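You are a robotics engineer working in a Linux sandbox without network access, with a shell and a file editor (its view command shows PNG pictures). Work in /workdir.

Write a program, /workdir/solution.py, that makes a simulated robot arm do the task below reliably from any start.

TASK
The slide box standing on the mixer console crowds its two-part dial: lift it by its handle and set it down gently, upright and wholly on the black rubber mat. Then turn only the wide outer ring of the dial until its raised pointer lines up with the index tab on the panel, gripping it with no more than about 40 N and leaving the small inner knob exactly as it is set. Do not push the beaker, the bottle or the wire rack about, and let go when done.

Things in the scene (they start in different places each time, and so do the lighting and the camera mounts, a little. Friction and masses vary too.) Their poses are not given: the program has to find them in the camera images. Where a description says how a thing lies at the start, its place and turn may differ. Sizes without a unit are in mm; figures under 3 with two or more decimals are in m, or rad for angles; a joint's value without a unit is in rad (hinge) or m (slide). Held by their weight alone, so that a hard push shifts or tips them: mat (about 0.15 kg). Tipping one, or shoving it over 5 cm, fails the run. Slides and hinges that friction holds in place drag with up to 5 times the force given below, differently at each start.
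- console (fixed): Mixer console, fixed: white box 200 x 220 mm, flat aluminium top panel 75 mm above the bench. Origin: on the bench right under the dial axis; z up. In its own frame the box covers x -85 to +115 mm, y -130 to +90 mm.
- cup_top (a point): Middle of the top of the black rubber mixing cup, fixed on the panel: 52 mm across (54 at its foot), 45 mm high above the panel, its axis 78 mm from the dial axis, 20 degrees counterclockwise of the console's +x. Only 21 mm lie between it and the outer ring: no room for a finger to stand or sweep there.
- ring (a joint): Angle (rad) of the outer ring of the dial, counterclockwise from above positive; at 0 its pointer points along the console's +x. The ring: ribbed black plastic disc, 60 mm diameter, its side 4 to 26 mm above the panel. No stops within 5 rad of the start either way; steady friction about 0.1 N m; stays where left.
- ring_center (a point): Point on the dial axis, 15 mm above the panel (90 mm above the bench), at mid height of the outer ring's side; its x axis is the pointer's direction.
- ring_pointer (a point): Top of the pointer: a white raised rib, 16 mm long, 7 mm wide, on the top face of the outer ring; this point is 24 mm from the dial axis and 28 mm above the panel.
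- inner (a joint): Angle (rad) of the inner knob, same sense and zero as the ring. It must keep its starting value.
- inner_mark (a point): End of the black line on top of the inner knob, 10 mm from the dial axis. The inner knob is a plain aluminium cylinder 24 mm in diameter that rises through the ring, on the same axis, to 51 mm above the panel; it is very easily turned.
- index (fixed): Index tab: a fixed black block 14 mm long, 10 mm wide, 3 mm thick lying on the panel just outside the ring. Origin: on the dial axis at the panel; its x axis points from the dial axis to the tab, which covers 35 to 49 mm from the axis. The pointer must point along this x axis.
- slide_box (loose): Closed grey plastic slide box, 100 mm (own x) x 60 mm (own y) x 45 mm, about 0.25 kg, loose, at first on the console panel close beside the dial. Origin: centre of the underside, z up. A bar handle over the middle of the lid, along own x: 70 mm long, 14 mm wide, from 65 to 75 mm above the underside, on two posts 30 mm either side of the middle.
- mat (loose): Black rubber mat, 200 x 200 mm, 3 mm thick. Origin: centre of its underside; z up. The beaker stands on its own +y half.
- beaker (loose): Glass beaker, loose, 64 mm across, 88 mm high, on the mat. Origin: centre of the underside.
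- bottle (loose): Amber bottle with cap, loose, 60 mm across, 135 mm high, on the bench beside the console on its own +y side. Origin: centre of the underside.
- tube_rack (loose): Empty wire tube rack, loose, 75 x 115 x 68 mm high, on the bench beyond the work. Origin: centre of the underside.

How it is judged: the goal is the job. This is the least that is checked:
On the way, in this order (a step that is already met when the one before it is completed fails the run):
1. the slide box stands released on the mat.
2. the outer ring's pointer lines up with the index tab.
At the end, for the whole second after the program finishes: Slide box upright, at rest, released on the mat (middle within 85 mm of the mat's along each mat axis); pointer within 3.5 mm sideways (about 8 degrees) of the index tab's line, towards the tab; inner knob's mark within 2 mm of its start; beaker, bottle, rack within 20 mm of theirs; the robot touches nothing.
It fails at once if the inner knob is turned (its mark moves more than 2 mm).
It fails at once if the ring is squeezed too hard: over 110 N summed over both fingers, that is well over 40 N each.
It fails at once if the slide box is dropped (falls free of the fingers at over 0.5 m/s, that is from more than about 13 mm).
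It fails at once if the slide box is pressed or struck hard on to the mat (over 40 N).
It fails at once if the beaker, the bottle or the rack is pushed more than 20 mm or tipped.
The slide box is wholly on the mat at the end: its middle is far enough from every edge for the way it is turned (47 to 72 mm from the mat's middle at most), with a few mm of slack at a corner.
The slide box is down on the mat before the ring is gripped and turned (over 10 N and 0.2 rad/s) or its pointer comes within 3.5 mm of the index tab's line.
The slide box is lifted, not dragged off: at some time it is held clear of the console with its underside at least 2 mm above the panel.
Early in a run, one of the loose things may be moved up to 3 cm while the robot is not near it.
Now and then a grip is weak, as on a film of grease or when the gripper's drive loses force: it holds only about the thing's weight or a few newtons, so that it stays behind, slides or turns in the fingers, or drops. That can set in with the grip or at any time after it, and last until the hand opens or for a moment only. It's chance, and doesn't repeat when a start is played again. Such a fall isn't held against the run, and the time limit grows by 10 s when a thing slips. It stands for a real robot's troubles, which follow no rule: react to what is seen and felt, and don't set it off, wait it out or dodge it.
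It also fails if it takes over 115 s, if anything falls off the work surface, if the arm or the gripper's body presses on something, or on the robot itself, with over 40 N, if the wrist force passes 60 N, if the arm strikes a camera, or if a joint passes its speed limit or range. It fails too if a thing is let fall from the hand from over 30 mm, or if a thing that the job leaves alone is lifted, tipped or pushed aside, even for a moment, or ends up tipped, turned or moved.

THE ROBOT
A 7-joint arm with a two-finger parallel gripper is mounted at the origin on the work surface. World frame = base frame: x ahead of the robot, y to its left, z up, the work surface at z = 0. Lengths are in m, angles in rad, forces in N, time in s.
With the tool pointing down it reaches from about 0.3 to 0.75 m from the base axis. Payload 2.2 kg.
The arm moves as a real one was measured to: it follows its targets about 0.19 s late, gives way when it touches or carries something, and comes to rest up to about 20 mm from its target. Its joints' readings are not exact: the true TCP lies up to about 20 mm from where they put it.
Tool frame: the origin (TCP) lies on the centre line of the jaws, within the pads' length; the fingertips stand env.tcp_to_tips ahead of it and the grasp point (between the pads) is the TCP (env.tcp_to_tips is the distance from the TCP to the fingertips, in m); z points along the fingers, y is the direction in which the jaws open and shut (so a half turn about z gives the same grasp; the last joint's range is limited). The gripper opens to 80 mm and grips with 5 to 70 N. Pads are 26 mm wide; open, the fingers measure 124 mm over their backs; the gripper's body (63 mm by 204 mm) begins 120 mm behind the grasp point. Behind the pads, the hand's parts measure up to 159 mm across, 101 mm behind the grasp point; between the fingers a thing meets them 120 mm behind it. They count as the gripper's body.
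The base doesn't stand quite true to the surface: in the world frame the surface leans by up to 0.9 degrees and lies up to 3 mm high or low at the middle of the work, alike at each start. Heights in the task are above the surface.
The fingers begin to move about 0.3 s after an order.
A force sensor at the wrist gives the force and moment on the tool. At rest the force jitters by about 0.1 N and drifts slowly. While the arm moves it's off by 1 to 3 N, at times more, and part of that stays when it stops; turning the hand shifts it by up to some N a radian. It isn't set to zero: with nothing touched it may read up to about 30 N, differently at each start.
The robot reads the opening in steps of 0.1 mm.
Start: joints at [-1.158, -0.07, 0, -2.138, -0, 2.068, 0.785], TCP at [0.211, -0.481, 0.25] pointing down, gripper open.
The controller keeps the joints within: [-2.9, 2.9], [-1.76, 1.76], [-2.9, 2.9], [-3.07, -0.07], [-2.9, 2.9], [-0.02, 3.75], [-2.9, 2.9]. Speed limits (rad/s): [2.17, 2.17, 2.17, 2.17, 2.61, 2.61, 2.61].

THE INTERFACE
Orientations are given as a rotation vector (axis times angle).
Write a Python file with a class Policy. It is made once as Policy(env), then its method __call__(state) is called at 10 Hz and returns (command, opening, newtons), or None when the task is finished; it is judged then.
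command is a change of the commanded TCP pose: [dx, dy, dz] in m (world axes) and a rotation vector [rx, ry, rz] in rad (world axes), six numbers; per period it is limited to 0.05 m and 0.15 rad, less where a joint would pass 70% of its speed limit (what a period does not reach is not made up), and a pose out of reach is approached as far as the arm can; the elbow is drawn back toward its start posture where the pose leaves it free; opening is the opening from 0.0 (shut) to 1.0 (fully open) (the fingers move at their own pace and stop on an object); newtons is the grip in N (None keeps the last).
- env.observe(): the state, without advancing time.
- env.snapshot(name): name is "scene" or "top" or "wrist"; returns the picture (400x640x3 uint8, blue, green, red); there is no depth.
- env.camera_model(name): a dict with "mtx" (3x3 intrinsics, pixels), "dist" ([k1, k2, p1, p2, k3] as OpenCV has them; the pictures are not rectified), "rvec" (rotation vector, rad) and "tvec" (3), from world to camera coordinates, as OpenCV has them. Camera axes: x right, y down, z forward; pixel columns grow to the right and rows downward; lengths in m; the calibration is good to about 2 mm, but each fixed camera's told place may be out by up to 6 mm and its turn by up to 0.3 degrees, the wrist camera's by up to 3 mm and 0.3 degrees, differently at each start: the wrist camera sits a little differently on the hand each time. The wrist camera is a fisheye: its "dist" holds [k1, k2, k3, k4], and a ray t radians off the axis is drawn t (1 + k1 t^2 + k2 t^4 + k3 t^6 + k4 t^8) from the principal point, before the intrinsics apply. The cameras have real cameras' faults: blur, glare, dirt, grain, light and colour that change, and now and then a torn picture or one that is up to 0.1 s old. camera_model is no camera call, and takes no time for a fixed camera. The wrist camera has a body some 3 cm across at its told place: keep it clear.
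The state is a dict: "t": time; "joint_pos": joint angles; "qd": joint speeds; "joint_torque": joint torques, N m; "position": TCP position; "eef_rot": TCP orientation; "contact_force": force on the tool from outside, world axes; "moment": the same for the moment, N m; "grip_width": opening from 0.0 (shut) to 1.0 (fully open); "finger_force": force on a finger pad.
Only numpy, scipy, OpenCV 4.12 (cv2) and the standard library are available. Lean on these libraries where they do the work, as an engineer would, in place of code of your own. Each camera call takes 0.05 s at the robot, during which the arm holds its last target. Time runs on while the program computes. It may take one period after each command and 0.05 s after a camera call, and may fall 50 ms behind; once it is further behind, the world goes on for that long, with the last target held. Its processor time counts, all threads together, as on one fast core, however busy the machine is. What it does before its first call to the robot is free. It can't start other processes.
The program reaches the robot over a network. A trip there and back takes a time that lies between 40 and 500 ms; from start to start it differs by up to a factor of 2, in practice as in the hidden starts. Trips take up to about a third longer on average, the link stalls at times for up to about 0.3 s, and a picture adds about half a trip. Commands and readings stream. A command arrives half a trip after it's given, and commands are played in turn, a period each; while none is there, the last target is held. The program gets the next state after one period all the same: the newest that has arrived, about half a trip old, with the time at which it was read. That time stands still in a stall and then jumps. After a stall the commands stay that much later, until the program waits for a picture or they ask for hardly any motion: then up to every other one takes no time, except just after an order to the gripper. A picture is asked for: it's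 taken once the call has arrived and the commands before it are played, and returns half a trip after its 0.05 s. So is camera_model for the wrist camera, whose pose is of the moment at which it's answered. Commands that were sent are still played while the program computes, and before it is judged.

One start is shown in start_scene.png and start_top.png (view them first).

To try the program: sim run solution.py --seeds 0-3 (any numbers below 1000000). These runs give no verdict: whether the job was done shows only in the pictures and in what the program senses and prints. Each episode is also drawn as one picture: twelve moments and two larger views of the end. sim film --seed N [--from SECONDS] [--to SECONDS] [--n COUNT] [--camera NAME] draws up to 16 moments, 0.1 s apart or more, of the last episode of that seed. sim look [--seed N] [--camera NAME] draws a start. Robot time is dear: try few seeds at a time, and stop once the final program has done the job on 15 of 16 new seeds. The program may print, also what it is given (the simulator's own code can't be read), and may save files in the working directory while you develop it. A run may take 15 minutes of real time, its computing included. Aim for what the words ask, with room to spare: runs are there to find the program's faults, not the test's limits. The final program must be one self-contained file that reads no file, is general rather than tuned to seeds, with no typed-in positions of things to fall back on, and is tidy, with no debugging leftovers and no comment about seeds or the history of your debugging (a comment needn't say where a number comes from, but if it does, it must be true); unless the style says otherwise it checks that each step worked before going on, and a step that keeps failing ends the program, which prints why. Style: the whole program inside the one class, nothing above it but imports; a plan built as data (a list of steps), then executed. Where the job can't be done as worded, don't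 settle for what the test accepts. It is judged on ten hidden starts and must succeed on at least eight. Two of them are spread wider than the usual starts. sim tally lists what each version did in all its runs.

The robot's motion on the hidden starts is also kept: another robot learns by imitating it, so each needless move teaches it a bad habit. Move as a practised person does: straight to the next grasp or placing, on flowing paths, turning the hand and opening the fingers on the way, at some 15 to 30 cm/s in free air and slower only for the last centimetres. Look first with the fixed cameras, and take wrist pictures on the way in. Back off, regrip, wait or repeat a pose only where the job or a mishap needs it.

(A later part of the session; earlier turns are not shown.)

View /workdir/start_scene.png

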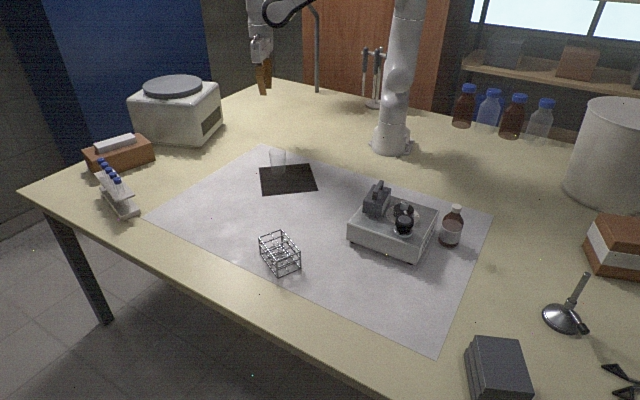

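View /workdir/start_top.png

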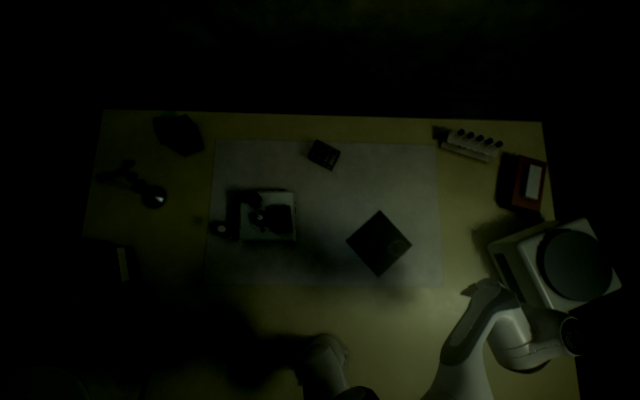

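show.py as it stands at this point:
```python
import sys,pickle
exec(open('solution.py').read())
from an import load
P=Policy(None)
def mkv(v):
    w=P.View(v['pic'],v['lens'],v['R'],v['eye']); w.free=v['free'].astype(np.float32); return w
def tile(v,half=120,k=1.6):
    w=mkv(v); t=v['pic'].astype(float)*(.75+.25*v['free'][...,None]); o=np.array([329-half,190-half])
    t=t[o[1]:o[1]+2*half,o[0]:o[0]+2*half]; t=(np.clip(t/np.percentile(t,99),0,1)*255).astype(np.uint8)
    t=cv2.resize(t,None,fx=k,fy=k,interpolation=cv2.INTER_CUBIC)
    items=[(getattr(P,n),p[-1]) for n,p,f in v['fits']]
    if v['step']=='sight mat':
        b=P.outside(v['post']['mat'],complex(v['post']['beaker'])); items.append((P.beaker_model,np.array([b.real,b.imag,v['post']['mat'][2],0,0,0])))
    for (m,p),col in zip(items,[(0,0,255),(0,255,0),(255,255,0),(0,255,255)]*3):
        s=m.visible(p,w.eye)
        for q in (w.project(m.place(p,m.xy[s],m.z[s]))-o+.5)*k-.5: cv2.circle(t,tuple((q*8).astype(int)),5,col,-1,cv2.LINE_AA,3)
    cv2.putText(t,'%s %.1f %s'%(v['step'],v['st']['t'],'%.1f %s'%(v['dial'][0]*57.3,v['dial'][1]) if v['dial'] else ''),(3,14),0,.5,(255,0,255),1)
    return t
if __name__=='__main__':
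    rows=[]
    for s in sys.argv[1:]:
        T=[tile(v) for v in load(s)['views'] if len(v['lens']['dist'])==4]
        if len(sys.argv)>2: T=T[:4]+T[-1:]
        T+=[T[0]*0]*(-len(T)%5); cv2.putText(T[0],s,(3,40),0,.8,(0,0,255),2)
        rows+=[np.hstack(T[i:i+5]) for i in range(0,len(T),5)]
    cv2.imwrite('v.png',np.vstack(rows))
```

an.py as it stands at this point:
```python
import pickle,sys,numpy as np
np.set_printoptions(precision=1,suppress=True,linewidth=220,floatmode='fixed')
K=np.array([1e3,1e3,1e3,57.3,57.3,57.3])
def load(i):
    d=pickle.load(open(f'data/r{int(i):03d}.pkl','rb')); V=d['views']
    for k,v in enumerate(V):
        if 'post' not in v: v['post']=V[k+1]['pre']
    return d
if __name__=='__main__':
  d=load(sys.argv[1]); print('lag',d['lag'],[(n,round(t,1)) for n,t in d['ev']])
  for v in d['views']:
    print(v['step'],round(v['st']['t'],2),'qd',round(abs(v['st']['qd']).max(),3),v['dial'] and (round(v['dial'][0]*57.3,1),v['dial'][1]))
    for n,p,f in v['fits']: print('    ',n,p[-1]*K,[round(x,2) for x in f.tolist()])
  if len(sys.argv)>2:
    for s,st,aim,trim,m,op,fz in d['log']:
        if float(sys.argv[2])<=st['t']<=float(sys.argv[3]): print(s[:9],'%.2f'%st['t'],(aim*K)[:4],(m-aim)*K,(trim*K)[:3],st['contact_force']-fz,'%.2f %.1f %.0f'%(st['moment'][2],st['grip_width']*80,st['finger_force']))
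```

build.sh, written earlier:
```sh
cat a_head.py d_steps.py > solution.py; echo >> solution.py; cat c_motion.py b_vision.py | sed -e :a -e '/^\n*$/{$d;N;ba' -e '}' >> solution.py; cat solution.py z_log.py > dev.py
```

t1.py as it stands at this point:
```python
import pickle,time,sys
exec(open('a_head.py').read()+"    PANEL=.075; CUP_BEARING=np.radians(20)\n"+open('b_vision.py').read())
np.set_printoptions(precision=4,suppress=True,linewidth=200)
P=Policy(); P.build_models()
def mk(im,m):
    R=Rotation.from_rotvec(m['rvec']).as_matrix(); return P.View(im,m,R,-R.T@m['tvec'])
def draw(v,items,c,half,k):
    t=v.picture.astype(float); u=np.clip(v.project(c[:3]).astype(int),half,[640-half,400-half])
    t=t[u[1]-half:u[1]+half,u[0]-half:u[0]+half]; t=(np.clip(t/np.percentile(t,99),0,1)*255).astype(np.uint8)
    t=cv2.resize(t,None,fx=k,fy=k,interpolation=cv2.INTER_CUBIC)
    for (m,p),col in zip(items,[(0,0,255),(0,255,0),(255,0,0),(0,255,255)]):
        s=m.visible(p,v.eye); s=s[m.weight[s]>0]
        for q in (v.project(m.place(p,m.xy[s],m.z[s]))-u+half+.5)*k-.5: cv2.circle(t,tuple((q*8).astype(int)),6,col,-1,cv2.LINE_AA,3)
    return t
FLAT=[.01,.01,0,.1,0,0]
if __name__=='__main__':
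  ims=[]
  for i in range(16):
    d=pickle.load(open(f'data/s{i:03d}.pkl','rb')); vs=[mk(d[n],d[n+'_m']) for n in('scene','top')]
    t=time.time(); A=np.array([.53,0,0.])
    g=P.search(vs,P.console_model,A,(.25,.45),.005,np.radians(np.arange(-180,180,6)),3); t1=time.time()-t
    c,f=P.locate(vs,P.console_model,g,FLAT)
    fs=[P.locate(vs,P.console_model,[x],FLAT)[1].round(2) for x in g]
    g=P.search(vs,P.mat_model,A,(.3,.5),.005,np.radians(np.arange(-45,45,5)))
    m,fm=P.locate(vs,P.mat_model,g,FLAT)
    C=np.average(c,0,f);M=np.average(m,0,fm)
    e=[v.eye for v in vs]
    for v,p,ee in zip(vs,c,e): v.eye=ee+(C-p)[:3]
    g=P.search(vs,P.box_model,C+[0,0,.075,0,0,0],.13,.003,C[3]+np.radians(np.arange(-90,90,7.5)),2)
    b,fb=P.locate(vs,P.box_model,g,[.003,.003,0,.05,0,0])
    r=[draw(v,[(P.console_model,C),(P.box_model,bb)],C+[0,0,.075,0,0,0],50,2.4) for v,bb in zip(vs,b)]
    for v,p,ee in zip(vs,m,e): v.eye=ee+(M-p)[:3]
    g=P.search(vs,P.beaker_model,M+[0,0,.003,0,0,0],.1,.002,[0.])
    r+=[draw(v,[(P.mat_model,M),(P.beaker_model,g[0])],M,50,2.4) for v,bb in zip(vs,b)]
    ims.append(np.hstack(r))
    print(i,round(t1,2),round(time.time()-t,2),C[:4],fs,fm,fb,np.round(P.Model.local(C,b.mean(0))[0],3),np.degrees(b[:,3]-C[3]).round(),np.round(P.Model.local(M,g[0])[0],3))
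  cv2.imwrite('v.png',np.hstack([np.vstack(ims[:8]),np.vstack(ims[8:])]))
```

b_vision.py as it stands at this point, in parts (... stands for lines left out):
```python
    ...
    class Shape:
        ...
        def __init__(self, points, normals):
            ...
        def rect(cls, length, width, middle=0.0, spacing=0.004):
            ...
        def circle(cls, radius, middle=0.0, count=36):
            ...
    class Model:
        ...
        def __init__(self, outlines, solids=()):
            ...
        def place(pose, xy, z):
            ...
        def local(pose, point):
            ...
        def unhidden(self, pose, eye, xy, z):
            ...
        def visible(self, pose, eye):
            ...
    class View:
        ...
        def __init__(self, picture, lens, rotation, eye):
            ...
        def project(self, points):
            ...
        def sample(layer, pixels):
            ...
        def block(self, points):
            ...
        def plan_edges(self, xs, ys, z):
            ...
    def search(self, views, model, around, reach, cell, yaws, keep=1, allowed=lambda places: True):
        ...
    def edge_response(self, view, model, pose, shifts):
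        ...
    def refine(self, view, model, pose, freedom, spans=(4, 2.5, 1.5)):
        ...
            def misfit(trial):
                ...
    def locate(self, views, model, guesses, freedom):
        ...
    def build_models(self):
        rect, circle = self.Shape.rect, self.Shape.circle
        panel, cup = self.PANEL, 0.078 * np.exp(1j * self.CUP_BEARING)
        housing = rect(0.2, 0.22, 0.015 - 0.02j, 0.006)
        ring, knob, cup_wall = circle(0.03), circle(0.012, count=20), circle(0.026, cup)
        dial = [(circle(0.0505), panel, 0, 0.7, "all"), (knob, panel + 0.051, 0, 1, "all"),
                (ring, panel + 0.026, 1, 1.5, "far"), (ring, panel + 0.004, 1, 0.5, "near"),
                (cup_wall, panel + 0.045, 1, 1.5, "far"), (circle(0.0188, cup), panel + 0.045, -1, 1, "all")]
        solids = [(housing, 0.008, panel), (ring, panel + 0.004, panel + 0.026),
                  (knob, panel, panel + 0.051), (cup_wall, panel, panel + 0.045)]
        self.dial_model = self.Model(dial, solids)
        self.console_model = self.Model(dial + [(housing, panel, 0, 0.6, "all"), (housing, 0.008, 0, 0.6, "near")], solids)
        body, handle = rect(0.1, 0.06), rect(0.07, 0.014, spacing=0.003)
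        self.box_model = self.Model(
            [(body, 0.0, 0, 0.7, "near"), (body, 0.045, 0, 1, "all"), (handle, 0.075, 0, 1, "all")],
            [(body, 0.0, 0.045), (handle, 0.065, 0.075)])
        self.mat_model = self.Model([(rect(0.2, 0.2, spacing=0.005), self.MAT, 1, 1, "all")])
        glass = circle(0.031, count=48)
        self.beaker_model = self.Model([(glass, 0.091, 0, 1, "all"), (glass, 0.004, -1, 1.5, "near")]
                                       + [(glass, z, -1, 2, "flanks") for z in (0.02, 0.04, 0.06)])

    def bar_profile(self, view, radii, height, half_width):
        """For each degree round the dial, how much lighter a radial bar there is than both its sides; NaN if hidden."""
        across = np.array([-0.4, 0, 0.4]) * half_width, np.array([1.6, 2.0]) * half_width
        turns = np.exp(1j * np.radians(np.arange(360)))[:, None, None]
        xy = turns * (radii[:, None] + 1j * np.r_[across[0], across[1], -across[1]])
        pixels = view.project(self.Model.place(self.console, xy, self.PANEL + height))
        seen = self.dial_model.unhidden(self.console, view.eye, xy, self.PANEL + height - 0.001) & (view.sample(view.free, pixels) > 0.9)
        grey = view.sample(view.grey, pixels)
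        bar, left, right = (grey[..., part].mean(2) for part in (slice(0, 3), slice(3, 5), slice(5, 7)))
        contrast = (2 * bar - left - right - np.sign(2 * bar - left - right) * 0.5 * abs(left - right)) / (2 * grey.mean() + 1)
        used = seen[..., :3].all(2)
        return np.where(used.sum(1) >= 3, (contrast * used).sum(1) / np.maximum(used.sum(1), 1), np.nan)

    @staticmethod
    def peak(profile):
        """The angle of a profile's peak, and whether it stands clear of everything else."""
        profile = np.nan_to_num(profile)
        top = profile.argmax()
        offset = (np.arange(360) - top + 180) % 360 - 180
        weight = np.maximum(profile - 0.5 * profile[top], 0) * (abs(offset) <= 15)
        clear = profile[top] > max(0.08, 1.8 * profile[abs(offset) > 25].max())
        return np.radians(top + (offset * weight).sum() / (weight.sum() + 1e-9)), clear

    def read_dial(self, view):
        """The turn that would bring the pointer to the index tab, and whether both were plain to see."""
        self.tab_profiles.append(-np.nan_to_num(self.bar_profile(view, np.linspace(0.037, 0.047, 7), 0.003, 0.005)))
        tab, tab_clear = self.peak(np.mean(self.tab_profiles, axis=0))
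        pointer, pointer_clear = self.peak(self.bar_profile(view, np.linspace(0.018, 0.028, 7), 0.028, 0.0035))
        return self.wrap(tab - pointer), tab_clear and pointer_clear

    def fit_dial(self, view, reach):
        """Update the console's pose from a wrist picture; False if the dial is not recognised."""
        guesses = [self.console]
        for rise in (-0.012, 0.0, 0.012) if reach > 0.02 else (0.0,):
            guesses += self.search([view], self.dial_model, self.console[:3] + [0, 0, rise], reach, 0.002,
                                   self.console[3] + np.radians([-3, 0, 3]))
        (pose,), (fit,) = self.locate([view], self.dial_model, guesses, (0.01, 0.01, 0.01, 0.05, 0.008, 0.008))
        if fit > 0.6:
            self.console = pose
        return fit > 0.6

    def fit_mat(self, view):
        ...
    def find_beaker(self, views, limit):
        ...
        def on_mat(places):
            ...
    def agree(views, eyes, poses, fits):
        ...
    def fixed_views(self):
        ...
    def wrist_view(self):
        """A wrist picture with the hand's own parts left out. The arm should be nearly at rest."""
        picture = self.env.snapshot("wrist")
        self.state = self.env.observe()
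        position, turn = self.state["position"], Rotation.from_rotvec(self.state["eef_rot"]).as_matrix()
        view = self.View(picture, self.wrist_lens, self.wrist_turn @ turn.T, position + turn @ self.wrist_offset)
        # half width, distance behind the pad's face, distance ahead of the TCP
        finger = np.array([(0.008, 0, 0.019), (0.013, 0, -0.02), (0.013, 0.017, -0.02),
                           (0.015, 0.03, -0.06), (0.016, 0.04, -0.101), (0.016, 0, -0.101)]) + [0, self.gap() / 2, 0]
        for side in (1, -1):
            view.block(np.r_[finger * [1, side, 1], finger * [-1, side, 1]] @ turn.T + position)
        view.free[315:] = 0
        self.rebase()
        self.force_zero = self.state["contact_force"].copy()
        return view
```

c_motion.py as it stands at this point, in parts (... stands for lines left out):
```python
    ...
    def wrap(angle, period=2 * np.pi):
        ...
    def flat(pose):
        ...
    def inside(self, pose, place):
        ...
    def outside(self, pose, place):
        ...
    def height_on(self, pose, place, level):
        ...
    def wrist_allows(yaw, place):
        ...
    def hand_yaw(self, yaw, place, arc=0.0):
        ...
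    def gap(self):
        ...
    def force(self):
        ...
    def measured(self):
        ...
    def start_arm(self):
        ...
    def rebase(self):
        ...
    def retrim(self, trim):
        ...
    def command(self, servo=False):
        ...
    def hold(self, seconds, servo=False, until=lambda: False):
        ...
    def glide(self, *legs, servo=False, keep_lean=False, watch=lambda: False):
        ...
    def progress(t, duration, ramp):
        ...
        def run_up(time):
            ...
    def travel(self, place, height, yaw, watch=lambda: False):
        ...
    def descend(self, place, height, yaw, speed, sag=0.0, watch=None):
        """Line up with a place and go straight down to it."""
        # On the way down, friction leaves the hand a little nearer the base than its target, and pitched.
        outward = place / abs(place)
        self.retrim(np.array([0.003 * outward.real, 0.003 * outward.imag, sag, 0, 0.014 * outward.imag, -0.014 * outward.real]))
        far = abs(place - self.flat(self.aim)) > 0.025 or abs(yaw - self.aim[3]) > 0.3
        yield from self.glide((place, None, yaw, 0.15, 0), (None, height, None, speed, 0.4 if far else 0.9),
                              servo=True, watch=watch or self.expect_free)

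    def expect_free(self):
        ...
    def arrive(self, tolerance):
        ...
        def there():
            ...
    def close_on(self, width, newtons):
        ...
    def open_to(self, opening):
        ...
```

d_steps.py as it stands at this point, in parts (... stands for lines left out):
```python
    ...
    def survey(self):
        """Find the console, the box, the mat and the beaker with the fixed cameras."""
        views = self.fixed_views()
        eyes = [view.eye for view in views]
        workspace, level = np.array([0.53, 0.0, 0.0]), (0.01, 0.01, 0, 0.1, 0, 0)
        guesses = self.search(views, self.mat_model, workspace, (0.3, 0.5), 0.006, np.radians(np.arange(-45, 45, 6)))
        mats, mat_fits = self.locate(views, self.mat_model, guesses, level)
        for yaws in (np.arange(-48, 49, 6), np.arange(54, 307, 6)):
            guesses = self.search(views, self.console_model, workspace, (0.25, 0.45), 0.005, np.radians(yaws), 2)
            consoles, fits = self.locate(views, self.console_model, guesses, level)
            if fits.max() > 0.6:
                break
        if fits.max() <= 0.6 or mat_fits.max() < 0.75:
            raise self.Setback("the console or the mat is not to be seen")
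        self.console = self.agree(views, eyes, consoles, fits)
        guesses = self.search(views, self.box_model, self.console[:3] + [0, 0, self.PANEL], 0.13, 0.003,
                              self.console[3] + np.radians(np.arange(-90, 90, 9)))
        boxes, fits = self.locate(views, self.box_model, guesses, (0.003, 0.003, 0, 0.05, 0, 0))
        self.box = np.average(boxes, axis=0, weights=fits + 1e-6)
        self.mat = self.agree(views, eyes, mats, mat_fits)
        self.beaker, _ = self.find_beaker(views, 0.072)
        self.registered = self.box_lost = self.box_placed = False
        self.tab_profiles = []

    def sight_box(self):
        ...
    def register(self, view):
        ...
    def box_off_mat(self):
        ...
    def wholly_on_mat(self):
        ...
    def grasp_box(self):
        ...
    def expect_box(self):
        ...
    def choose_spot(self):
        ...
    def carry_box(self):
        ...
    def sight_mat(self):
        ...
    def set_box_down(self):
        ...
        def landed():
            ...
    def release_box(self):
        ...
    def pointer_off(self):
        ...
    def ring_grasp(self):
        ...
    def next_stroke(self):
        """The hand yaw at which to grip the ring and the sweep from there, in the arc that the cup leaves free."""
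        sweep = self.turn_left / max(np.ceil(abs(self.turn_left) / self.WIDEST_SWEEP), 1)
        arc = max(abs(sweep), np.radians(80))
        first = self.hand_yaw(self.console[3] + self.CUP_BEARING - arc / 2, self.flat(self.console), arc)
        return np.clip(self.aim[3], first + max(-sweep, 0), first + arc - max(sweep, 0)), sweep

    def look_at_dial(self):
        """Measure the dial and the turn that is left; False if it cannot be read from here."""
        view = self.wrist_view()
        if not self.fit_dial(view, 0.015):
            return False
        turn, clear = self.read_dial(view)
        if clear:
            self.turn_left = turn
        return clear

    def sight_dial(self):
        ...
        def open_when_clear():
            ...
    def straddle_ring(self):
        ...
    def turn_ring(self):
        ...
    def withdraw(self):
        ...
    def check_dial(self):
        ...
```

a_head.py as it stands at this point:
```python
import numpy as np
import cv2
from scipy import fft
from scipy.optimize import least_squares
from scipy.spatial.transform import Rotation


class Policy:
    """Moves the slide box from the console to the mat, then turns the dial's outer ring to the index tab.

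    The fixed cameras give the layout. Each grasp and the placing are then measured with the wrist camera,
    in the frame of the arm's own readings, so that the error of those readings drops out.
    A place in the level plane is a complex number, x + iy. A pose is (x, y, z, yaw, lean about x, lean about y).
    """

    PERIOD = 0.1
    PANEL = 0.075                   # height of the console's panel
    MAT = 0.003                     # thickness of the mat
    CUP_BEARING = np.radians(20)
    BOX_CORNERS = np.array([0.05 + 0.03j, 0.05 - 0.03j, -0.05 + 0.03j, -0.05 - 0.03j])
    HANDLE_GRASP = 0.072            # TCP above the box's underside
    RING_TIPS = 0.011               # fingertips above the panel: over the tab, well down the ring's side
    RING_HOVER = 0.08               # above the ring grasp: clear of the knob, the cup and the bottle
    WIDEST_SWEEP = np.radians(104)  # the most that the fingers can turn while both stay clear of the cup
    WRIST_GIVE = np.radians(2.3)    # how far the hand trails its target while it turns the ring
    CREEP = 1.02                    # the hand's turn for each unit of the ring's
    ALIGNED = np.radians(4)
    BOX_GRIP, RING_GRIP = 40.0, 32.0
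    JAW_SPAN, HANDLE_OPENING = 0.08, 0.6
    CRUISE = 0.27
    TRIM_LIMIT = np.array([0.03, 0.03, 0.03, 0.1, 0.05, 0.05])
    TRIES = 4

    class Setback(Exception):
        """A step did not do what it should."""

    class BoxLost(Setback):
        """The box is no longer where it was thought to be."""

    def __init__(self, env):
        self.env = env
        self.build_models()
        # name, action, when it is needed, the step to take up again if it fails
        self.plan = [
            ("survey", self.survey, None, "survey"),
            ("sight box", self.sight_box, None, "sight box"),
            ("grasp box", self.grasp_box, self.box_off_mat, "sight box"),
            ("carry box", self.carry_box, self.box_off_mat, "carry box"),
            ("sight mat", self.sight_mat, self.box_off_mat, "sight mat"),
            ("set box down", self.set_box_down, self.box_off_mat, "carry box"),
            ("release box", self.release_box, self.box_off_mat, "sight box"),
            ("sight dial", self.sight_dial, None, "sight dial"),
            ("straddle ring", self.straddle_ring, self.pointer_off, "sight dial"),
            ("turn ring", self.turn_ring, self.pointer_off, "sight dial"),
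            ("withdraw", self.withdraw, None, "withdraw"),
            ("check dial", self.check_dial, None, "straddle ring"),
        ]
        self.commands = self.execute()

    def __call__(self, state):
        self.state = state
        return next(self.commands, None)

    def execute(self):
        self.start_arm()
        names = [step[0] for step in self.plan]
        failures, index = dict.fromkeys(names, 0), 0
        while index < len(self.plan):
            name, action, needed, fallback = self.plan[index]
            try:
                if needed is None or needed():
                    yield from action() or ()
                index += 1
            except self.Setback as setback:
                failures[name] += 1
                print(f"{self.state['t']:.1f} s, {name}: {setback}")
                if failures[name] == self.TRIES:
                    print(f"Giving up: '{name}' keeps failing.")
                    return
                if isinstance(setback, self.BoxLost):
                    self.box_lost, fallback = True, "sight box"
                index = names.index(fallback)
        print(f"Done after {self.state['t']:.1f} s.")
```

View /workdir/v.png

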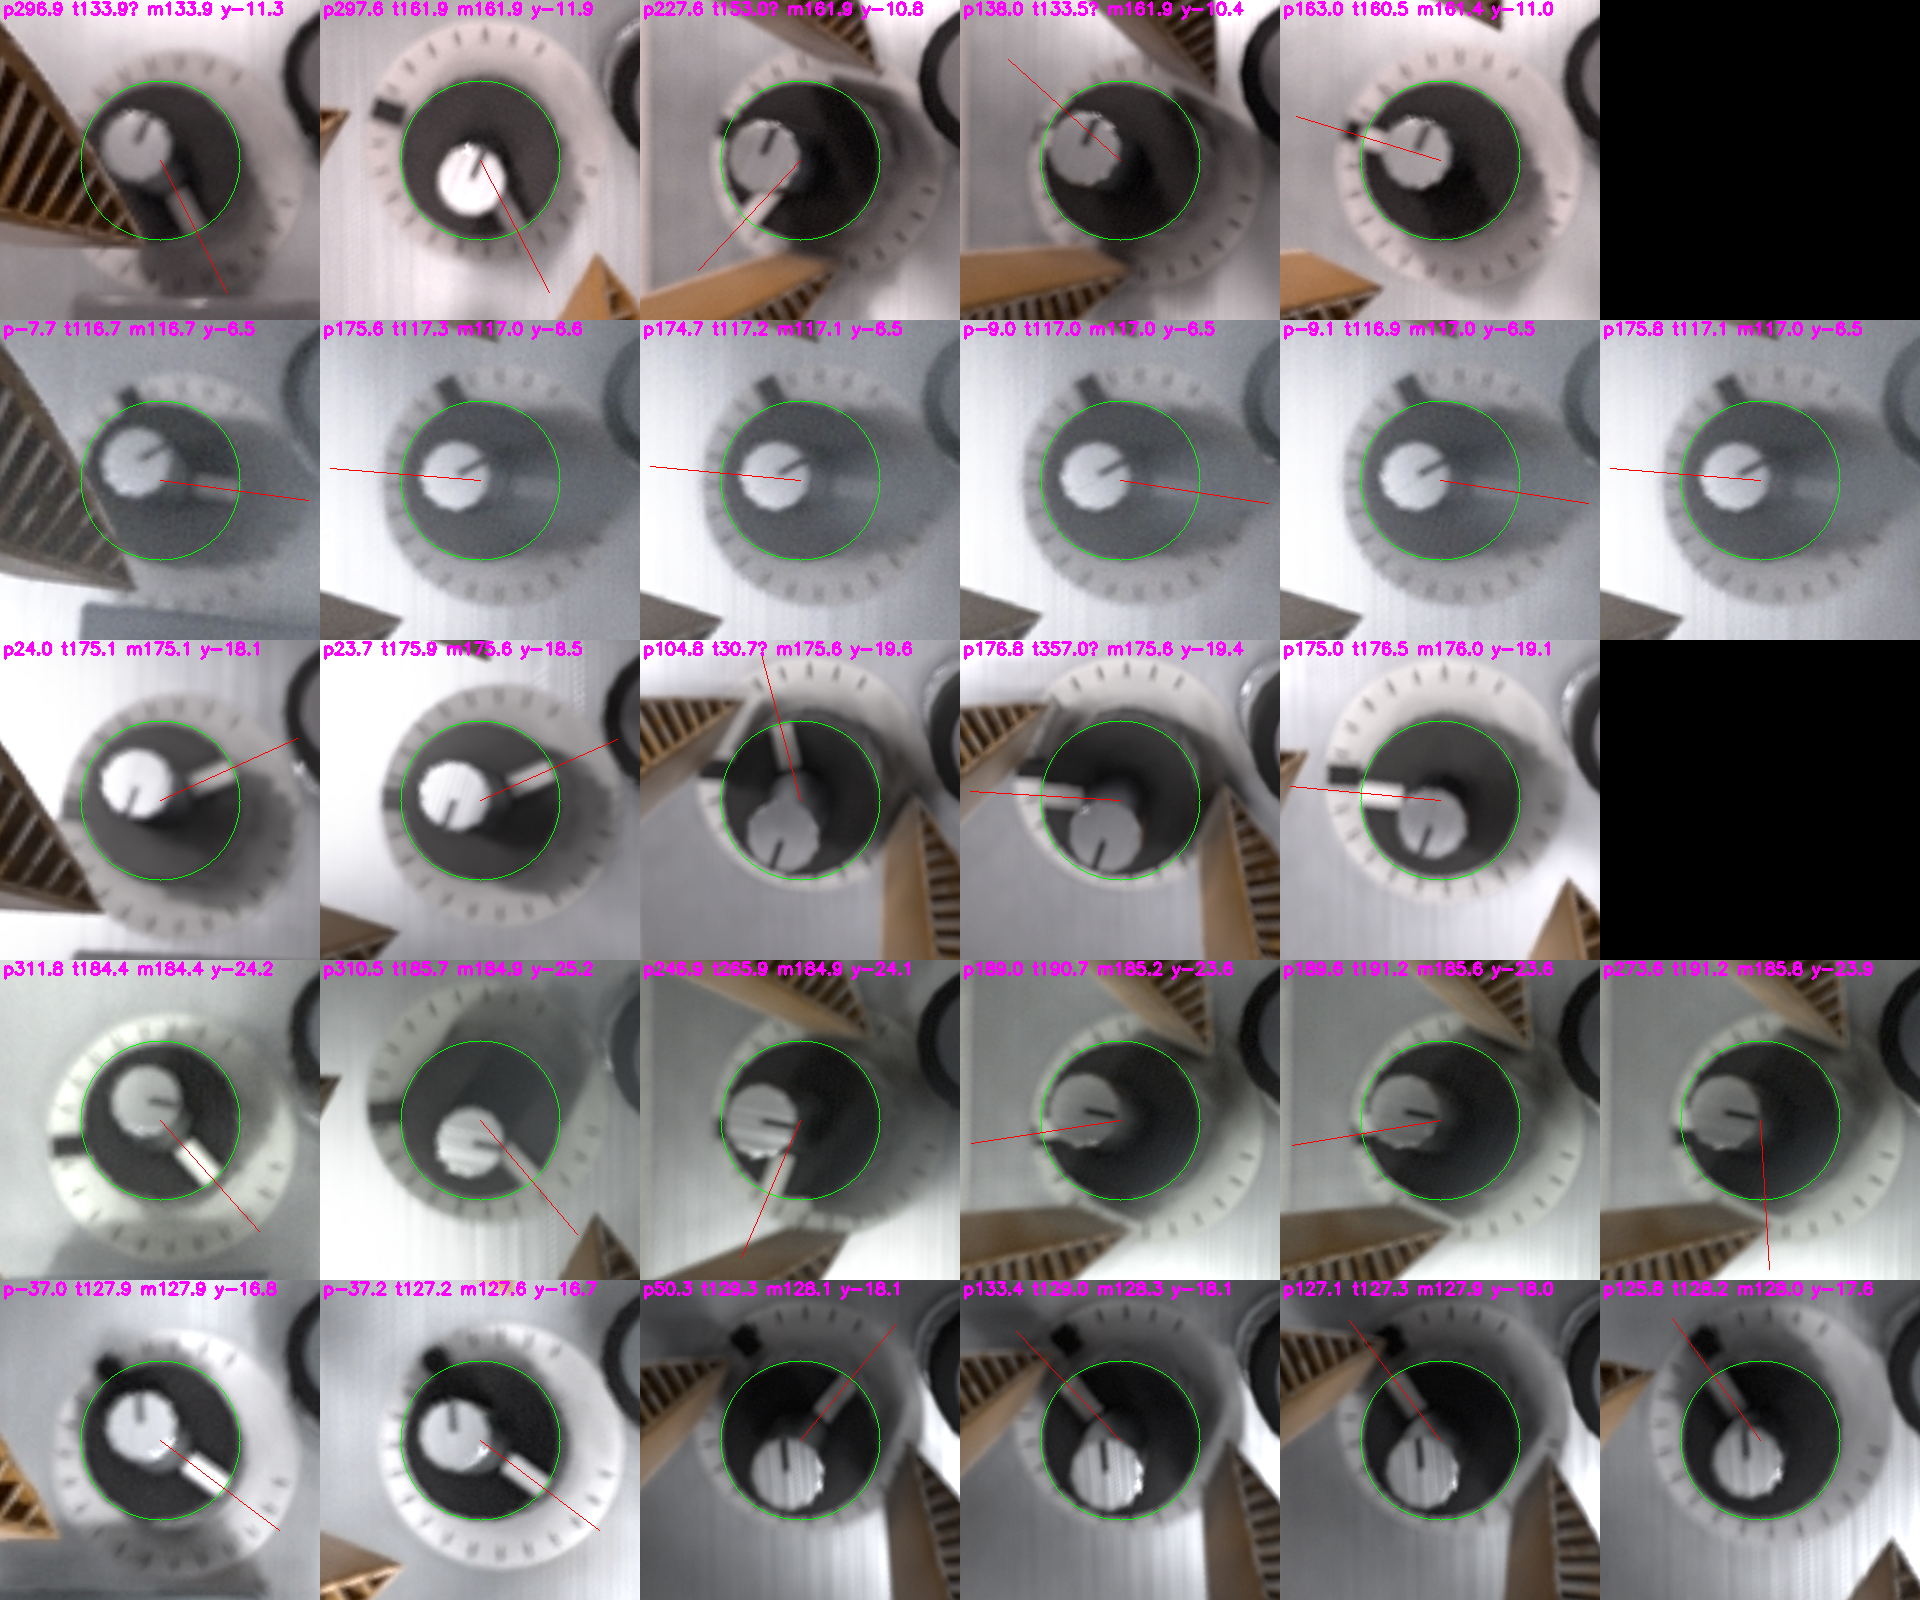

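```bash
cd /workdir; python3 - <<'E'
s=open('b_vision.py').read()
i=s.index('    def bar_profile'); j=s.index('    def fit_dial')
s=s[:i]+'''    def bar_profile(self, view, radii, height, half_width):
        """For each degree round the dial: how much lighter a radial bar there is than both its sides, and how much of it shows."""
        across = half_width * np.array([-0.4, 0, 0.4, 1.55, 1.9, -1.55, -1.9])
        xy = np.exp(1j * np.radians(np.arange(360)))[:, None, None] * (radii[:, None] + 1j * across)
        pixels = view.project(self.Model.place(self.console, xy, self.PANEL + height))
        shows = self.dial_screen.unhidden(self.console, view.eye, xy, self.PANEL + height) & (view.sample(view.free, pixels) > 0.9)
        shows = shows.all(axis=2)
        grey = view.sample(view.grey, pixels)
        bar, left, right = (grey[..., part].mean(axis=2) for part in (slice(0, 3), slice(3, 5), slice(5, 7)))
        lighter = bar - (left + right) / 2
        lighter = np.sign(lighter) * np.maximum(abs(lighter) - abs(left - right) / 4, 0)
        return np.array([(lighter * shows).mean(axis=1) / (grey.mean() + 1), shows.mean(axis=1)])

    @staticmethod
    def peak(profiles):
        """The angle at which pooled bar profiles peak, and whether that is in full view and stands out."""
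        lighter, shows = np.sum(profiles, axis=0)
        contrast = lighter / np.maximum(shows, 0.3)
        top = contrast.argmax()
        offset = (np.arange(360) - top + 180) % 360 - 180
        weight = np.maximum(contrast - 0.5 * contrast[top], 0) * (abs(offset) <= 15)
        clear = shows[abs(offset) <= 8].min() > 0.25 and contrast[top] > max(0.025, 1.7 * contrast[abs(offset) > 25].max())
        return np.radians(top + (offset * weight).sum() / (weight.sum() + 1e-9)), clear

    def read_dial(self, view):
        """The turn that would bring the pointer to the index tab, and whether both were plain to see."""
        self.tab_profiles.append(self.bar_profile(view, np.linspace(0.037, 0.047, 7), 0.003, 0.005) * [[-1], [1]])
        self.pointer_profiles.append(self.bar_profile(view, np.linspace(0.018, 0.0275, 9), 0.028, 0.0035))
        (tab, tab_clear), (pointer, pointer_clear) = self.peak(self.tab_profiles), self.peak(self.pointer_profiles)
        return self.wrap(tab - pointer), tab_clear and pointer_clear

'''+s[j:]
s=s.replace('''        self.dial_model = self.Model(dial, solids)
''','''        self.dial_model = self.Model(dial, solids)
        # The ring and the knob, a little enlarged for the blur of their edges.
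        self.dial_screen = self.Model(dial, [(circle(0.031, count=24), panel, panel + 0.026),
                                             (circle(0.0145, count=16), panel, panel + 0.052)])
''')
s=s.replace("        self.force_zero = self.state[\"contact_force\"].copy()\n","")
open('b_vision.py','w').write(s)

s=open('c_motion.py').read()
s=s.replace('''        # On the way down,''','''        self.force_zero = self.state["contact_force"].copy()
        # On the way down,''').replace('"""Line up with a place and go straight down to it."""','"""From rest in free air, line up with a place and go straight down to it."""')
open('c_motion.py','w').write(s)

s=open('d_steps.py').read()
s=s.replace("self.tab_profiles = []","self.tab_profiles, self.pointer_profiles = [], []")
i=s.index('    def look_at_dial')
s=s[:i]+'''    def look_at_dial(self, reach):
        """Measure the dial and the turn that is left; False if it cannot be read from here."""
        view = self.wrist_view()
        if not self.fit_dial(view, reach):
            return False
        turn, clear = self.read_dial(view)
        if clear:
            self.turn_left = turn
        return clear

    def sight_dial(self):
        place, height = self.ring_grasp()

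        def open_when_clear():
            if self.aim[2] > height:
                self.opening = 1.0

        yield from self.travel(place, height + self.RING_HOVER, self.next_stroke()[0], watch=open_when_clear)
        if not self.look_at_dial(0.015):
            yield from self.withdraw()
            if not self.look_at_dial(0.03):
                raise self.Setback("the dial cannot be read")

    def straddle_ring(self):
        yield from self.descend(*self.ring_grasp(), self.next_stroke()[0], 0.09)

    def twist(self, angle):
        """Turn the gripped ring about the hand's own axis."""
        self.rebase()
        yaw = self.aim[3] + angle
        self.retrim(np.r_[self.trim[:3], np.sign(angle) * self.WRIST_GIVE, self.trim[4:]])
        yield from self.glide((None, None, yaw, 1.0, 0), keep_lean=True)
        yield from self.hold(0.3)
        self.turn_left -= angle
        self.pointer_profiles = []

    def turn_ring(self):
        """Turn the ring in as few strokes as the cup allows, and set the last degrees by eye before letting go."""
        place = self.ring_grasp()[0]
        for _ in range(5):
            yaw, sweep = self.next_stroke()
            if abs(yaw - self.aim[3]) > 0.1:
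                yield from self.glide((place, self.ring_grasp()[1], yaw, 0.05, 0), servo=True, watch=self.expect_free)
            yield from self.arrive(0.005)
            yield from self.close_on(0.06, self.RING_GRIP)
            place = self.flat(self.measured())
            yield from self.twist(sweep)
            self.look_at_dial(0.008)
            if self.ALIGNED / 2 < abs(self.turn_left) < 2 * self.ALIGNED:
                yield from self.twist(self.turn_left)
            yield from self.open_to(1.0)
            if not self.pointer_off():
                return
            self.rebase()
        raise self.Setback("the ring does not follow the fingers")

    def withdraw(self):
        """Rise from the dial and draw back, so that the camera looks down on it past the knob."""
        place, height = self.ring_grasp()
        back = place - 0.05 * np.exp(1j * self.aim[3])
        yield from self.glide((None, height + self.RING_HOVER, None, 0.18, 0), (back, None, None, 0.15, 0.35))
        yield from self.hold(0.2)

    def check_dial(self):
        self.pointer_profiles = []
        if not any(self.look_at_dial(0.02) for _ in range(3)):
            print("The dial cannot be read from above; going by the last reading and the hand's turn since.")
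        if self.pointer_off():
            raise self.Setback(f"the pointer is {abs(np.degrees(self.turn_left)):.0f} degrees off the tab")
'''
open('d_steps.py','w').write(s)
s=open('a_head.py').read()
s=s.replace("    CREEP = 1.02                    # the hand's turn for each unit of the ring's\n","")
open('a_head.py','w').write(s)
E
sh build.sh; cat > t5.py <<'E'
from show import *
for s in sys.argv[1:]:
    P.tab_profiles=[];P.pointer_profiles=[];o=s
    for v in load(s)['views']:
        if v['dial']:
            if v['step']!='sight dial' or s=='0' and v['st']['t']>20: P.pointer_profiles=[]
            P.console=v['post']['console']; r=P.read_dial(mkv(v))
            def q(pr):
                l,sh=np.sum(pr,0);c=l/np.maximum(sh,.3);t=c.argmax();of=(np.arange(360)-t+180)%360-180
                return '%.2f/%.2f'%(c[t],c[abs(of)>25].max())
            o+=' | %.1f%s p%s t%s'%(r[0]*57.3,'' if r[1] else '?',q(P.pointer_profiles),q(P.tab_profiles))
    print(o)
E
python3 t5.py 0 1 2 3 4 5 6 7 8 9 10 11 12; python3 an.py 6 6.3 12 | cut -c1-150
```

```text
0 | -175.1 p1.18/0.02 t0.54/0.07 | -173.9 p1.33/0.00 t0.61/0.06 | -85.2 p0.72/0.01 t0.60/0.06 | -5.9? p0.54/0.01 t0.59/0.07 | -4.1 p0.99/0.02 t0.56/0.07 | -6.5? p0.42/0.02 t0.56/0.07 | -3.7 p1.01/0.01 t0.55/0.07 | -5.4? p0.39/0.02 t0.55/0.08
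1 | -153.6? p0.71/0.03 t0.06/0.04 | 88.4 p1.01/0.01 t0.51/0.07 | -0.4 p1.56/0.01 t0.51/0.07 | 0.2 p1.78/0.01 t0.59/0.07
2 | -149.0 p1.03/0.01 t0.55/0.07 | -147.8 p1.17/0.01 t0.63/0.05 | -72.0 p1.15/0.03 t0.63/0.05 | 76.6? p0.02/0.01 t0.59/0.06 | 75.4 p0.03/0.01 t0.56/0.06 | 1.9 p1.58/0.01 t0.52/0.06
3 | 132.1 p1.60/0.03 t0.73/0.14 | 132.8 p1.78/0.02 t0.76/0.08 | 64.7 p2.32/0.02 t0.76/0.10 | 0.3 p2.04/0.05 t0.76/0.11 | 1.1 p2.18/0.03 t0.75/0.11
4 | -163.9 p1.83/0.02 t0.78/0.09 | -162.9 p1.50/0.03 t0.66/0.06 | -80.9 p1.47/0.01 t0.67/0.06 | -74.1 p0.03/0.01 t0.65/0.06 | -72.7? p0.02/0.01 t0.62/0.07 | 1.4 p1.78/0.01 t0.58/0.07
5 | -162.8 p1.08/0.16 t0.12/0.07 | -135.4 p1.05/0.05 t0.72/0.07 | -66.8? p2.18/0.04 t0.79/0.08 | -174.7 p0.06/0.02 t0.73/0.09 | -1.4 p2.18/0.03 t0.67/0.09
6 | 124.4 p0.47/0.00 t0.70/0.04 | 125.0 p0.31/0.02 t0.59/0.08 | 125.2 p0.26/0.02 t0.55/0.09 | 125.3 p0.24/0.02 t0.54/0.09 | 125.4 p0.23/0.02 t0.53/0.09 | 125.6 p0.22/0.02 t0.52/0.09 | 125.7 p0.21/0.01 t0.52/0.09 | 125.7 p0.21/0.01 t0.52/0.09 | 125.8 p0.20/0.02 t0.52/0.09
7 | 140.4 p1.78/0.03 t0.72/0.07 | 140.1 p1.91/0.02 t0.72/0.07 | 67.3 p2.27/0.01 t0.72/0.07 | -0.6 p1.80/0.03 t0.72/0.07 | -0.1 p2.04/0.02 t0.79/0.06
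8 | 141.5 p1.80/0.01 t0.82/0.06 | 141.9 p1.58/0.01 t0.72/0.07 | 66.1 p0.64/0.01 t0.72/0.08 | -2.2 p0.89/0.03 t0.72/0.08 | -1.4 p1.09/0.02 t0.67/0.07
9 | 112.1? p1.25/0.02 t0.04/0.03 | 170.6 p1.29/0.01 t0.66/0.09 | 82.5 p1.13/0.05 t0.69/0.09 | -2.4 p1.10/0.03 t0.69/0.09 | -1.7 p1.20/0.03 t0.67/0.06
10 | 151.6 p1.03/0.06 t0.37/0.12 | 152.0 p1.15/0.06 t0.39/0.09 | 71.0 p1.38/0.06 t0.39/0.09 | -0.9 p1.39/0.01 t0.39/0.09 | 1.2 p1.93/0.01 t0.55/0.07
11 | -127.3 p2.09/0.02 t0.87/0.10 | -126.5 p1.58/0.01 t0.71/0.06 | -61.9 p1.69/0.01 t0.71/0.06 | -29.7? p0.02/0.01 t0.67/0.06 | -26.9? p0.03/0.01 t0.67/0.06 | -25.9? p0.03/0.01 t0.69/0.06 | 6.4 p1.48/0.01 t0.67/0.06 | -50.7 p0.05/0.01 t0.63/0.06 | -0.6 p1.46/0.01 t0.61/0.06
12 | 164.9 p2.65/0.03 t0.59/0.06 | 164.8 p2.57/0.02 t0.54/0.05 | 77.6 p1.16/0.02 t0.51/0.06 | -5.2 p1.08/0.09 t0.50/0.07 | 1.6 p1.35/0.09 t0.50/0.08 | 2.6 p1.38/0.01 t0.49/0.08
lag 4.9988031160055355 [('survey', 0.0), ('sight box', 0.0), ('grasp box', 4.8), ('carry box', 7.3), ('sight box', 8.2), ('grasp box', 9.8), ('carry b
survey 0.0 qd 0.001 None
survey 0.0 qd 0.001 None
     mat_model [514.3 -98.7   0.0  28.8   0.0   0.0] [0.91, 0.97]
     console_model [527.3 198.3   0.0  -6.9   0.0   0.0] [0.76, 0.78]
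     box_model [542.2 109.3  75.0 -12.8   0.0   0.0] [0.73, 0.74]
     beaker_model [555.7 -44.6   0.0   0.0   0.0   0.0] [0.82, 0.33]
sight box 4.8 qd 0.114 (np.float64(124.4), np.True_)
     dial_model [540.9 187.9   8.9  -6.5  -0.2  -0.3] [0.76]
     mat_model [ 528.4 -111.5    7.0   28.2    0.2   -1.4] [0.97]
     beaker_model [565.8 -54.6   7.0   0.0   0.0   0.0] [0.82]
     box_model [554.3 103.7  84.1 -13.2   0.0   0.0] [0.66]
sight box 9.81 qd 0.006 None
     mat_model [ 528.7 -110.7    7.1   28.4    0.4   -1.4] [0.97]
     beaker_model [565.0 -53.9   7.1   0.0   0.0   0.0] [0.83]
     box_model [554.1 103.1  83.0 -13.1   0.0   0.0] [0.65]
sight mat 15.0 qd 0.032 None
     box_model [ 510.6 -142.1  130.9  -42.1   -0.7    0.0] [0.68]
     mat_model [ 525.1 -111.2    5.8   28.5   -0.2   -0.2] [0.95]
     beaker_model [562.4 -43.7   5.8   0.0   0.0   0.0] [0.51]
release box 19.73 qd 0.009 None
     box_model [ 502.8 -135.6    9.1  -42.5    0.0    0.0] [0.63]
sight dial 22.96 qd 0.049 (np.float64(-58.8), np.False_)
     dial_model [541.0 189.5   9.6  -6.6  -0.2  -0.3] [0.78]
sight dial 23.33 qd 0.001 (np.float64(-57.7), np.False_)
     dial_model [540.8 190.0   9.5  -6.5  -0.3  -0.3] [0.78]
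sight dial 24.45 qd 0.04 (np.float64(126.0), np.False_)
     dial_model [540.9 189.6   9.6  -6.5  -0.2  -0.3] [0.79]
sight dial 24.84 qd 0.0 (np.float64(126.1), np.False_)
     dial_model [540.8 189.9   9.2  -6.5  -0.4  -0.4] [0.79]
sight dial 25.93 qd 0.029 (np.float64(-58.8), np.False_)
     dial_model [540.9 189.8   9.4  -6.5  -0.4  -0.4] [0.79]
sight dial 26.33 qd 0.001 (np.float64(126.0), np.False_)
     dial_model [541.1 189.8   9.7  -6.6  -0.4  -0.5] [0.79]
sight dial 27.44 qd 0.025 (np.float64(-57.9), np.False_)
     dial_model [541.0 189.8   9.5  -6.5  -0.4  -0.4] [0.79]
sight dial 27.86 qd 0.0 (np.float64(-58.6), np.False_)
     dial_model [541.0 189.9   9.5  -6.6  -0.4  -0.5] [0.79]
grasp box 6.38 [554.3 103.7 156.1 -13.2] [-0.2  0.4  8.4  0.3  0.3  1.0] [ 2.7 -0.2  2.5] [-0.4  0.8 -0.2] -0.50 48.0 0
grasp box 6.48 [554.3 103.7 156.1 -13.2] [-0.0  0.6  3.3  0.3  0.3  1.0] [ 2.7 -0.2  2.5] [-0.2  0.6 -1.0] -0.50 48.0 0
grasp box 6.58 [554.3 103.7 156.1 -13.2] [0.2 0.9 1.6 0.2 0.2 0.8] [ 2.7 -0.2  2.5] [-0.3 -0.0 -0.5] -0.49 48.0 0
grasp box 6.68 [554.3 103.7 156.1 -13.2] [0.6 1.0 1.4 0.2 0.2 0.7] [ 2.7 -0.2  2.5] [ 0.1  0.3 -0.2] -0.50 48.0 0
grasp box 6.78 [554.3 103.7 156.1 -13.2] [0.9 1.0 1.3 0.2 0.1 0.7] [ 2.7 -0.2  2.5] [-0.0  0.3  0.2] -0.49 47.6 0
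grasp box 6.88 [554.3 103.7 156.1 -13.2] [1.0 0.8 1.2 0.2 0.0 0.7] [ 2.7 -0.2  2.5] [-0.0  0.1 -0.0] -0.51 40.3 0
grasp box 6.97 [554.3 103.7 156.1 -13.2] [ 1.1  0.5  1.1  0.2 -0.0  0.7] [ 2.7 -0.2  2.5] [-0.1  0.2  0.2] -0.51 31.5 0
grasp box 7.08 [554.3 103.7 156.1 -13.2] [ 1.2  0.2  1.0  0.2 -0.1  0.6] [ 2.7 -0.2  2.5] [-0.3  0.3  0.0] -0.51 20.8 0
grasp box 7.17 [554.3 103.7 156.1 -13.2] [ 1.3  0.1  0.9  0.2 -0.2  0.6] [ 2.7 -0.2  2.5] [ 0.3 -1.1 -0.1] -0.43 12.6 8
carry box 7.28 [557.1 103.5 156.4 -13.9] [-1.4  0.3  0.5  0.9  0.4  0.7] [0.0 0.0 3.0] [-0.9  0.1  3.2] -0.51 11.4 40
carry box 7.38 [557.1 103.5 161.0 -13.9] [-1.4  0.3 -4.1  0.9  0.3  0.7] [0.0 0.0 3.0] [-0.4  0.5  1.4] -0.51 11.2 17
carry box 7.47 [557.1 103.5 170.9 -13.9] [ -1.3   0.3 -14.1   0.9   0.1   0.6] [0.0 0.0 3.0] [-0.1  0.4  0.4] -0.51 12.9 6
carry box 7.58 [557.1 103.5 184.0 -13.9] [ -1.3   0.3 -27.2   0.9  -0.1   0.6] [0.0 0.0 3.0] [-0.3  0.3  0.5] -0.51 13.0 5
carry box 7.67 [557.0 103.4 196.2 -13.9] [ -1.2   0.4 -39.5   1.0  -0.3   0.6] [0.0 0.0 3.0] [0.1 0.8 0.5] -0.50 13.0 5
carry box 7.78 [556.3 101.4 203.9 -14.3] [ -0.5   2.3 -47.2   1.4  -0.5   0.5] [0.0 0.0 3.0] [ 0.0  0.7 -0.5] -0.51 13.0 5
carry box 7.88 [553.7  94.3 206.5 -15.9] [  3.1   9.1 -47.7   3.0  -0.5   0.3] [0.0 0.0 3.0] [-0.6  0.4 -0.5] -0.51 13.0 5
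carry box 7.97 [548.5  80.2 206.7 -19.0] [ 10.7  22.6 -41.8   6.0  -0.6  -0.2] [0.0 0.0 3.0] [-0.3 -0.2 -1.7] -0.50 13.0 5
carry box 8.08 [540.9  59.6 206.7 -23.5] [ 20.1  42.5 -29.8  10.3  -0.6  -0.6] [0.0 0.0 3.0] [ 0.2 -0.9 -1.8] -0.49 11.7 5
sight box 8.18 [540.9  59.6 207.7 -23.5] [ 20.9  41.3 -18.3  10.0  -0.5  -0.8] [0.0 0.0 3.0] [0.3 0.8 0.6] -0.49 1.9 0
sight box 8.28 [540.9  59.6 213.2 -23.5] [ 20.3  37.3 -14.4   9.3  -0.5  -1.0] [0.0 0.0 3.0] [-0.7  1.1 -0.2] -0.47 0.4 0
sight box 8.38 [540.9  59.6 222.6 -23.5] [ 19.6  29.4 -18.6   7.7  -0.5  -1.0] [0.0 0.0 3.0] [-1.1  0.8  0.8] -0.47 0.4 0
sight box 8.48 [541.1  59.9 230.6 -23.5] [ 16.8  13.4 -25.3   4.4  -0.6  -0.9] [0.0 0.0 3.0] [-0.2  0.2  0.6] -0.52 0.4 0
sight box 8.57 [543.2  64.3 233.7 -22.4] [ 11.4  -2.8 -28.8   1.5  -0.6  -0.7] [0.0 0.0 3.0] [-0.5 -0.7 -0.4] -0.52 0.4 0
sight box 8.68 [548.2  74.8 233.9 -19.8] [  4.2 -18.6 -27.4  -1.9  -0.6  -0.7] [0.0 0.0 3.0] [-0.2 -0.6 -0.2] -0.51 0.8 0
sight box 8.78 [554.5  88.1 233.9 -16.6] [ -3.6 -32.1 -23.5  -5.4  -0.6  -0.6] [0.0 0.0 3.0] [0.5 0.2 0.4] -0.51 7.4 0
sight box 8.88 [559.2  98.1 233.9 -14.2] [-10.6 -42.2 -16.4  -7.9  -0.6  -0.7] [0.0 0.0 3.0] [-0.6  0.2  0.0] -0.49 17.7 0
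sight box 8.98 [561.0 101.8 233.9 -13.3] [-13.2 -44.8  -9.3  -8.7  -0.6  -0.9] [0.0 0.0 3.0] [ 0.1 -0.4  0.6] -0.51 27.6 0
sight box 9.08 [561.1 102.1 233.9 -13.2] [-12.1 -39.3  -4.3  -8.1  -0.6  -1.1] [0.0 0.0 3.0] [ 0.8 -0.2  0.0] -0.51 37.6 0
sight box 9.18 [561.1 102.1 233.9 -13.2] [-10.3 -28.4  -0.9  -6.3  -0.6  -1.3] [0.0 0.0 3.0] [ 0.2 -1.2  1.3] -0.51 46.1 0
sight box 9.28 [561.1 102.1 233.9 -13.2] [ -7.7 -15.3   1.0  -4.0  -0.5  -1.5] [0.0 0.0 3.0] [-0.3  0.6 -0.5] -0.49 47.7 0
sight box 9.38 [561.1 102.1 233.9 -13.2] [-4.8 -5.4  1.1 -2.3 -0.4 -1.5] [0.0 0.0 3.0] [ 1.1  0.7 -0.9] -0.47 48.0 0
grasp box 9.81 [557.5 101.7 236.8 -13.2] [ 2.7 -0.2 -4.4 -1.1 -0.2 -1.9] [2.4 0.5 1.1] [0.0 0.0 0.0] -0.49 48.0 0
grasp box 10.05 [555.3 102.6 235.4 -13.1] [ 5.0 -1.0 -2.7 -1.2 -0.3 -1.5] [2.0 0.5 1.9] [-0.1  0.1 -0.1] -0.49 48.0 0
grasp box 10.17 [554.1 103.1 231.4 -13.1] [ 6.2 -1.5  1.3 -1.2 -0.3 -1.3] [1.7 0.5 2.5] [-0.2  0.2 -0.1] -0.48 48.0 0
grasp box 10.25 [554.1 103.1 224.0 -13.1] [ 6.2 -1.5  8.7 -1.2 -0.3 -1.3] [1.7 0.5 2.5] [-0.1  0.2 -0.0] -0.50 48.0 0
grasp box 10.37 [554.1 103.1 213.7 -13.1] [ 5.3 -1.7 19.3 -1.0 -0.4 -1.0] [1.7 0.6 2.5] [-0.6  0.3 -0.4] -0.48 48.0 0
grasp box 10.47 [554.1 103.1 201.9 -13.1] [ 4.9 -1.8 31.1 -0.8 -0.4 -1.0] [1.7 0.7 2.5] [-0.3  0.3 -0.1] -0.49 48.0 0
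grasp box 10.56 [554.1 103.1 189.9 -13.1] [ 4.7 -1.6 42.8 -0.6 -0.4 -0.9] [1.7 0.9 2.5] [-0.1  0.0  0.3] -0.48 48.0 0
grasp box 10.66 [554.1 103.1 178.1 -13.1] [ 4.2 -1.4 52.6 -0.5 -0.4 -0.7] [1.7 1.2 2.5] [-0.1 -0.6  0.7] -0.49 48.0 0
grasp box 10.77 [554.1 103.1 167.8 -13.1] [ 2.0 -1.5 56.3 -0.4 -0.5 -0.1] [1.2 1.4 2.5] [-0.8 -0.7 -0.2] -0.50 48.0 0
grasp box 10.86 [554.1 103.1 160.4 -13.1] [ 0.9 -1.6 54.8 -0.4 -0.5  0.3] [1.1 1.6 2.5] [-0.1 -0.5  1.1] -0.50 48.0 0
grasp box 10.96 [554.1 103.1 156.4 -13.1] [ 0.6 -1.5 46.7 -0.4 -0.5  0.5] [1.1 1.7 2.5] [-0.8 -0.4  1.1] -0.51 48.0 0
grasp box 11.07 [554.1 103.1 155.1 -13.1] [ 0.4 -1.3 33.9 -0.3 -0.4  0.6] [1.2 1.9 2.5] [-1.3  0.7  0.1] -0.50 48.0 0
grasp box 11.17 [554.1 103.1 155.0 -13.1] [ 0.2 -1.2 21.8 -0.2 -0.4  0.7] [1.3 2.0 2.5] [ 1.6 -0.1 -0.0] -0.50 48.0 0
grasp box 11.26 [554.1 103.1 155.0 -13.1] [-0.1 -1.1 12.5 -0.1 -0.4  0.8] [1.3 2.0 2.5] [-0.3 -0.5 -1.1] -0.51 48.0 0
grasp box 11.37 [554.1 103.1 155.0 -13.1] [-0.2 -1.0  5.2 -0.1 -0.3  0.7] [1.3 2.0 2.5] [-0.2 -0.1 -1.3] -0.50 48.0 0
grasp box 11.46 [554.1 103.1 155.0 -13.1] [-0.1 -1.0  2.1 -0.0 -0.3  0.7] [1.3 2.0 2.5] [-0.4  0.4  0.1] -0.50 48.0 0
grasp box 11.57 [554.1 103.1 155.0 -13.1] [ 0.2 -0.9  1.3 -0.0 -0.3  0.5] [1.3 2.0 2.5] [-0.2 -0.0 -0.1] -0.51 48.0 0
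grasp box 11.67 [554.1 103.1 155.0 -13.1] [ 0.6 -0.8  1.4  0.0 -0.3  0.4] [1.3 2.0 2.5] [ 0.1 -0.0 -0.1] -0.50 48.0 0
grasp box 11.77 [554.1 103.1 155.0 -13.1] [ 0.8 -0.8  1.4  0.0 -0.3  0.4] [1.3 2.0 2.5] [0.0 0.1 0.0] -0.50 47.3 0
grasp box 11.87 [554.1 103.1 155.0 -13.1] [ 0.8 -0.8  1.4  0.0 -0.3  0.4] [1.3 2.0 2.5] [-0.0  0.1 -0.1] -0.50 39.6 0
grasp box 11.97 [554.1 103.1 155.0 -13.1] [ 0.9 -0.8  1.4  0.0 -0.3  0.4] [1.3 2.0 2.5] [-0.2  0.0 -0.0] -0.50 29.9 0
```

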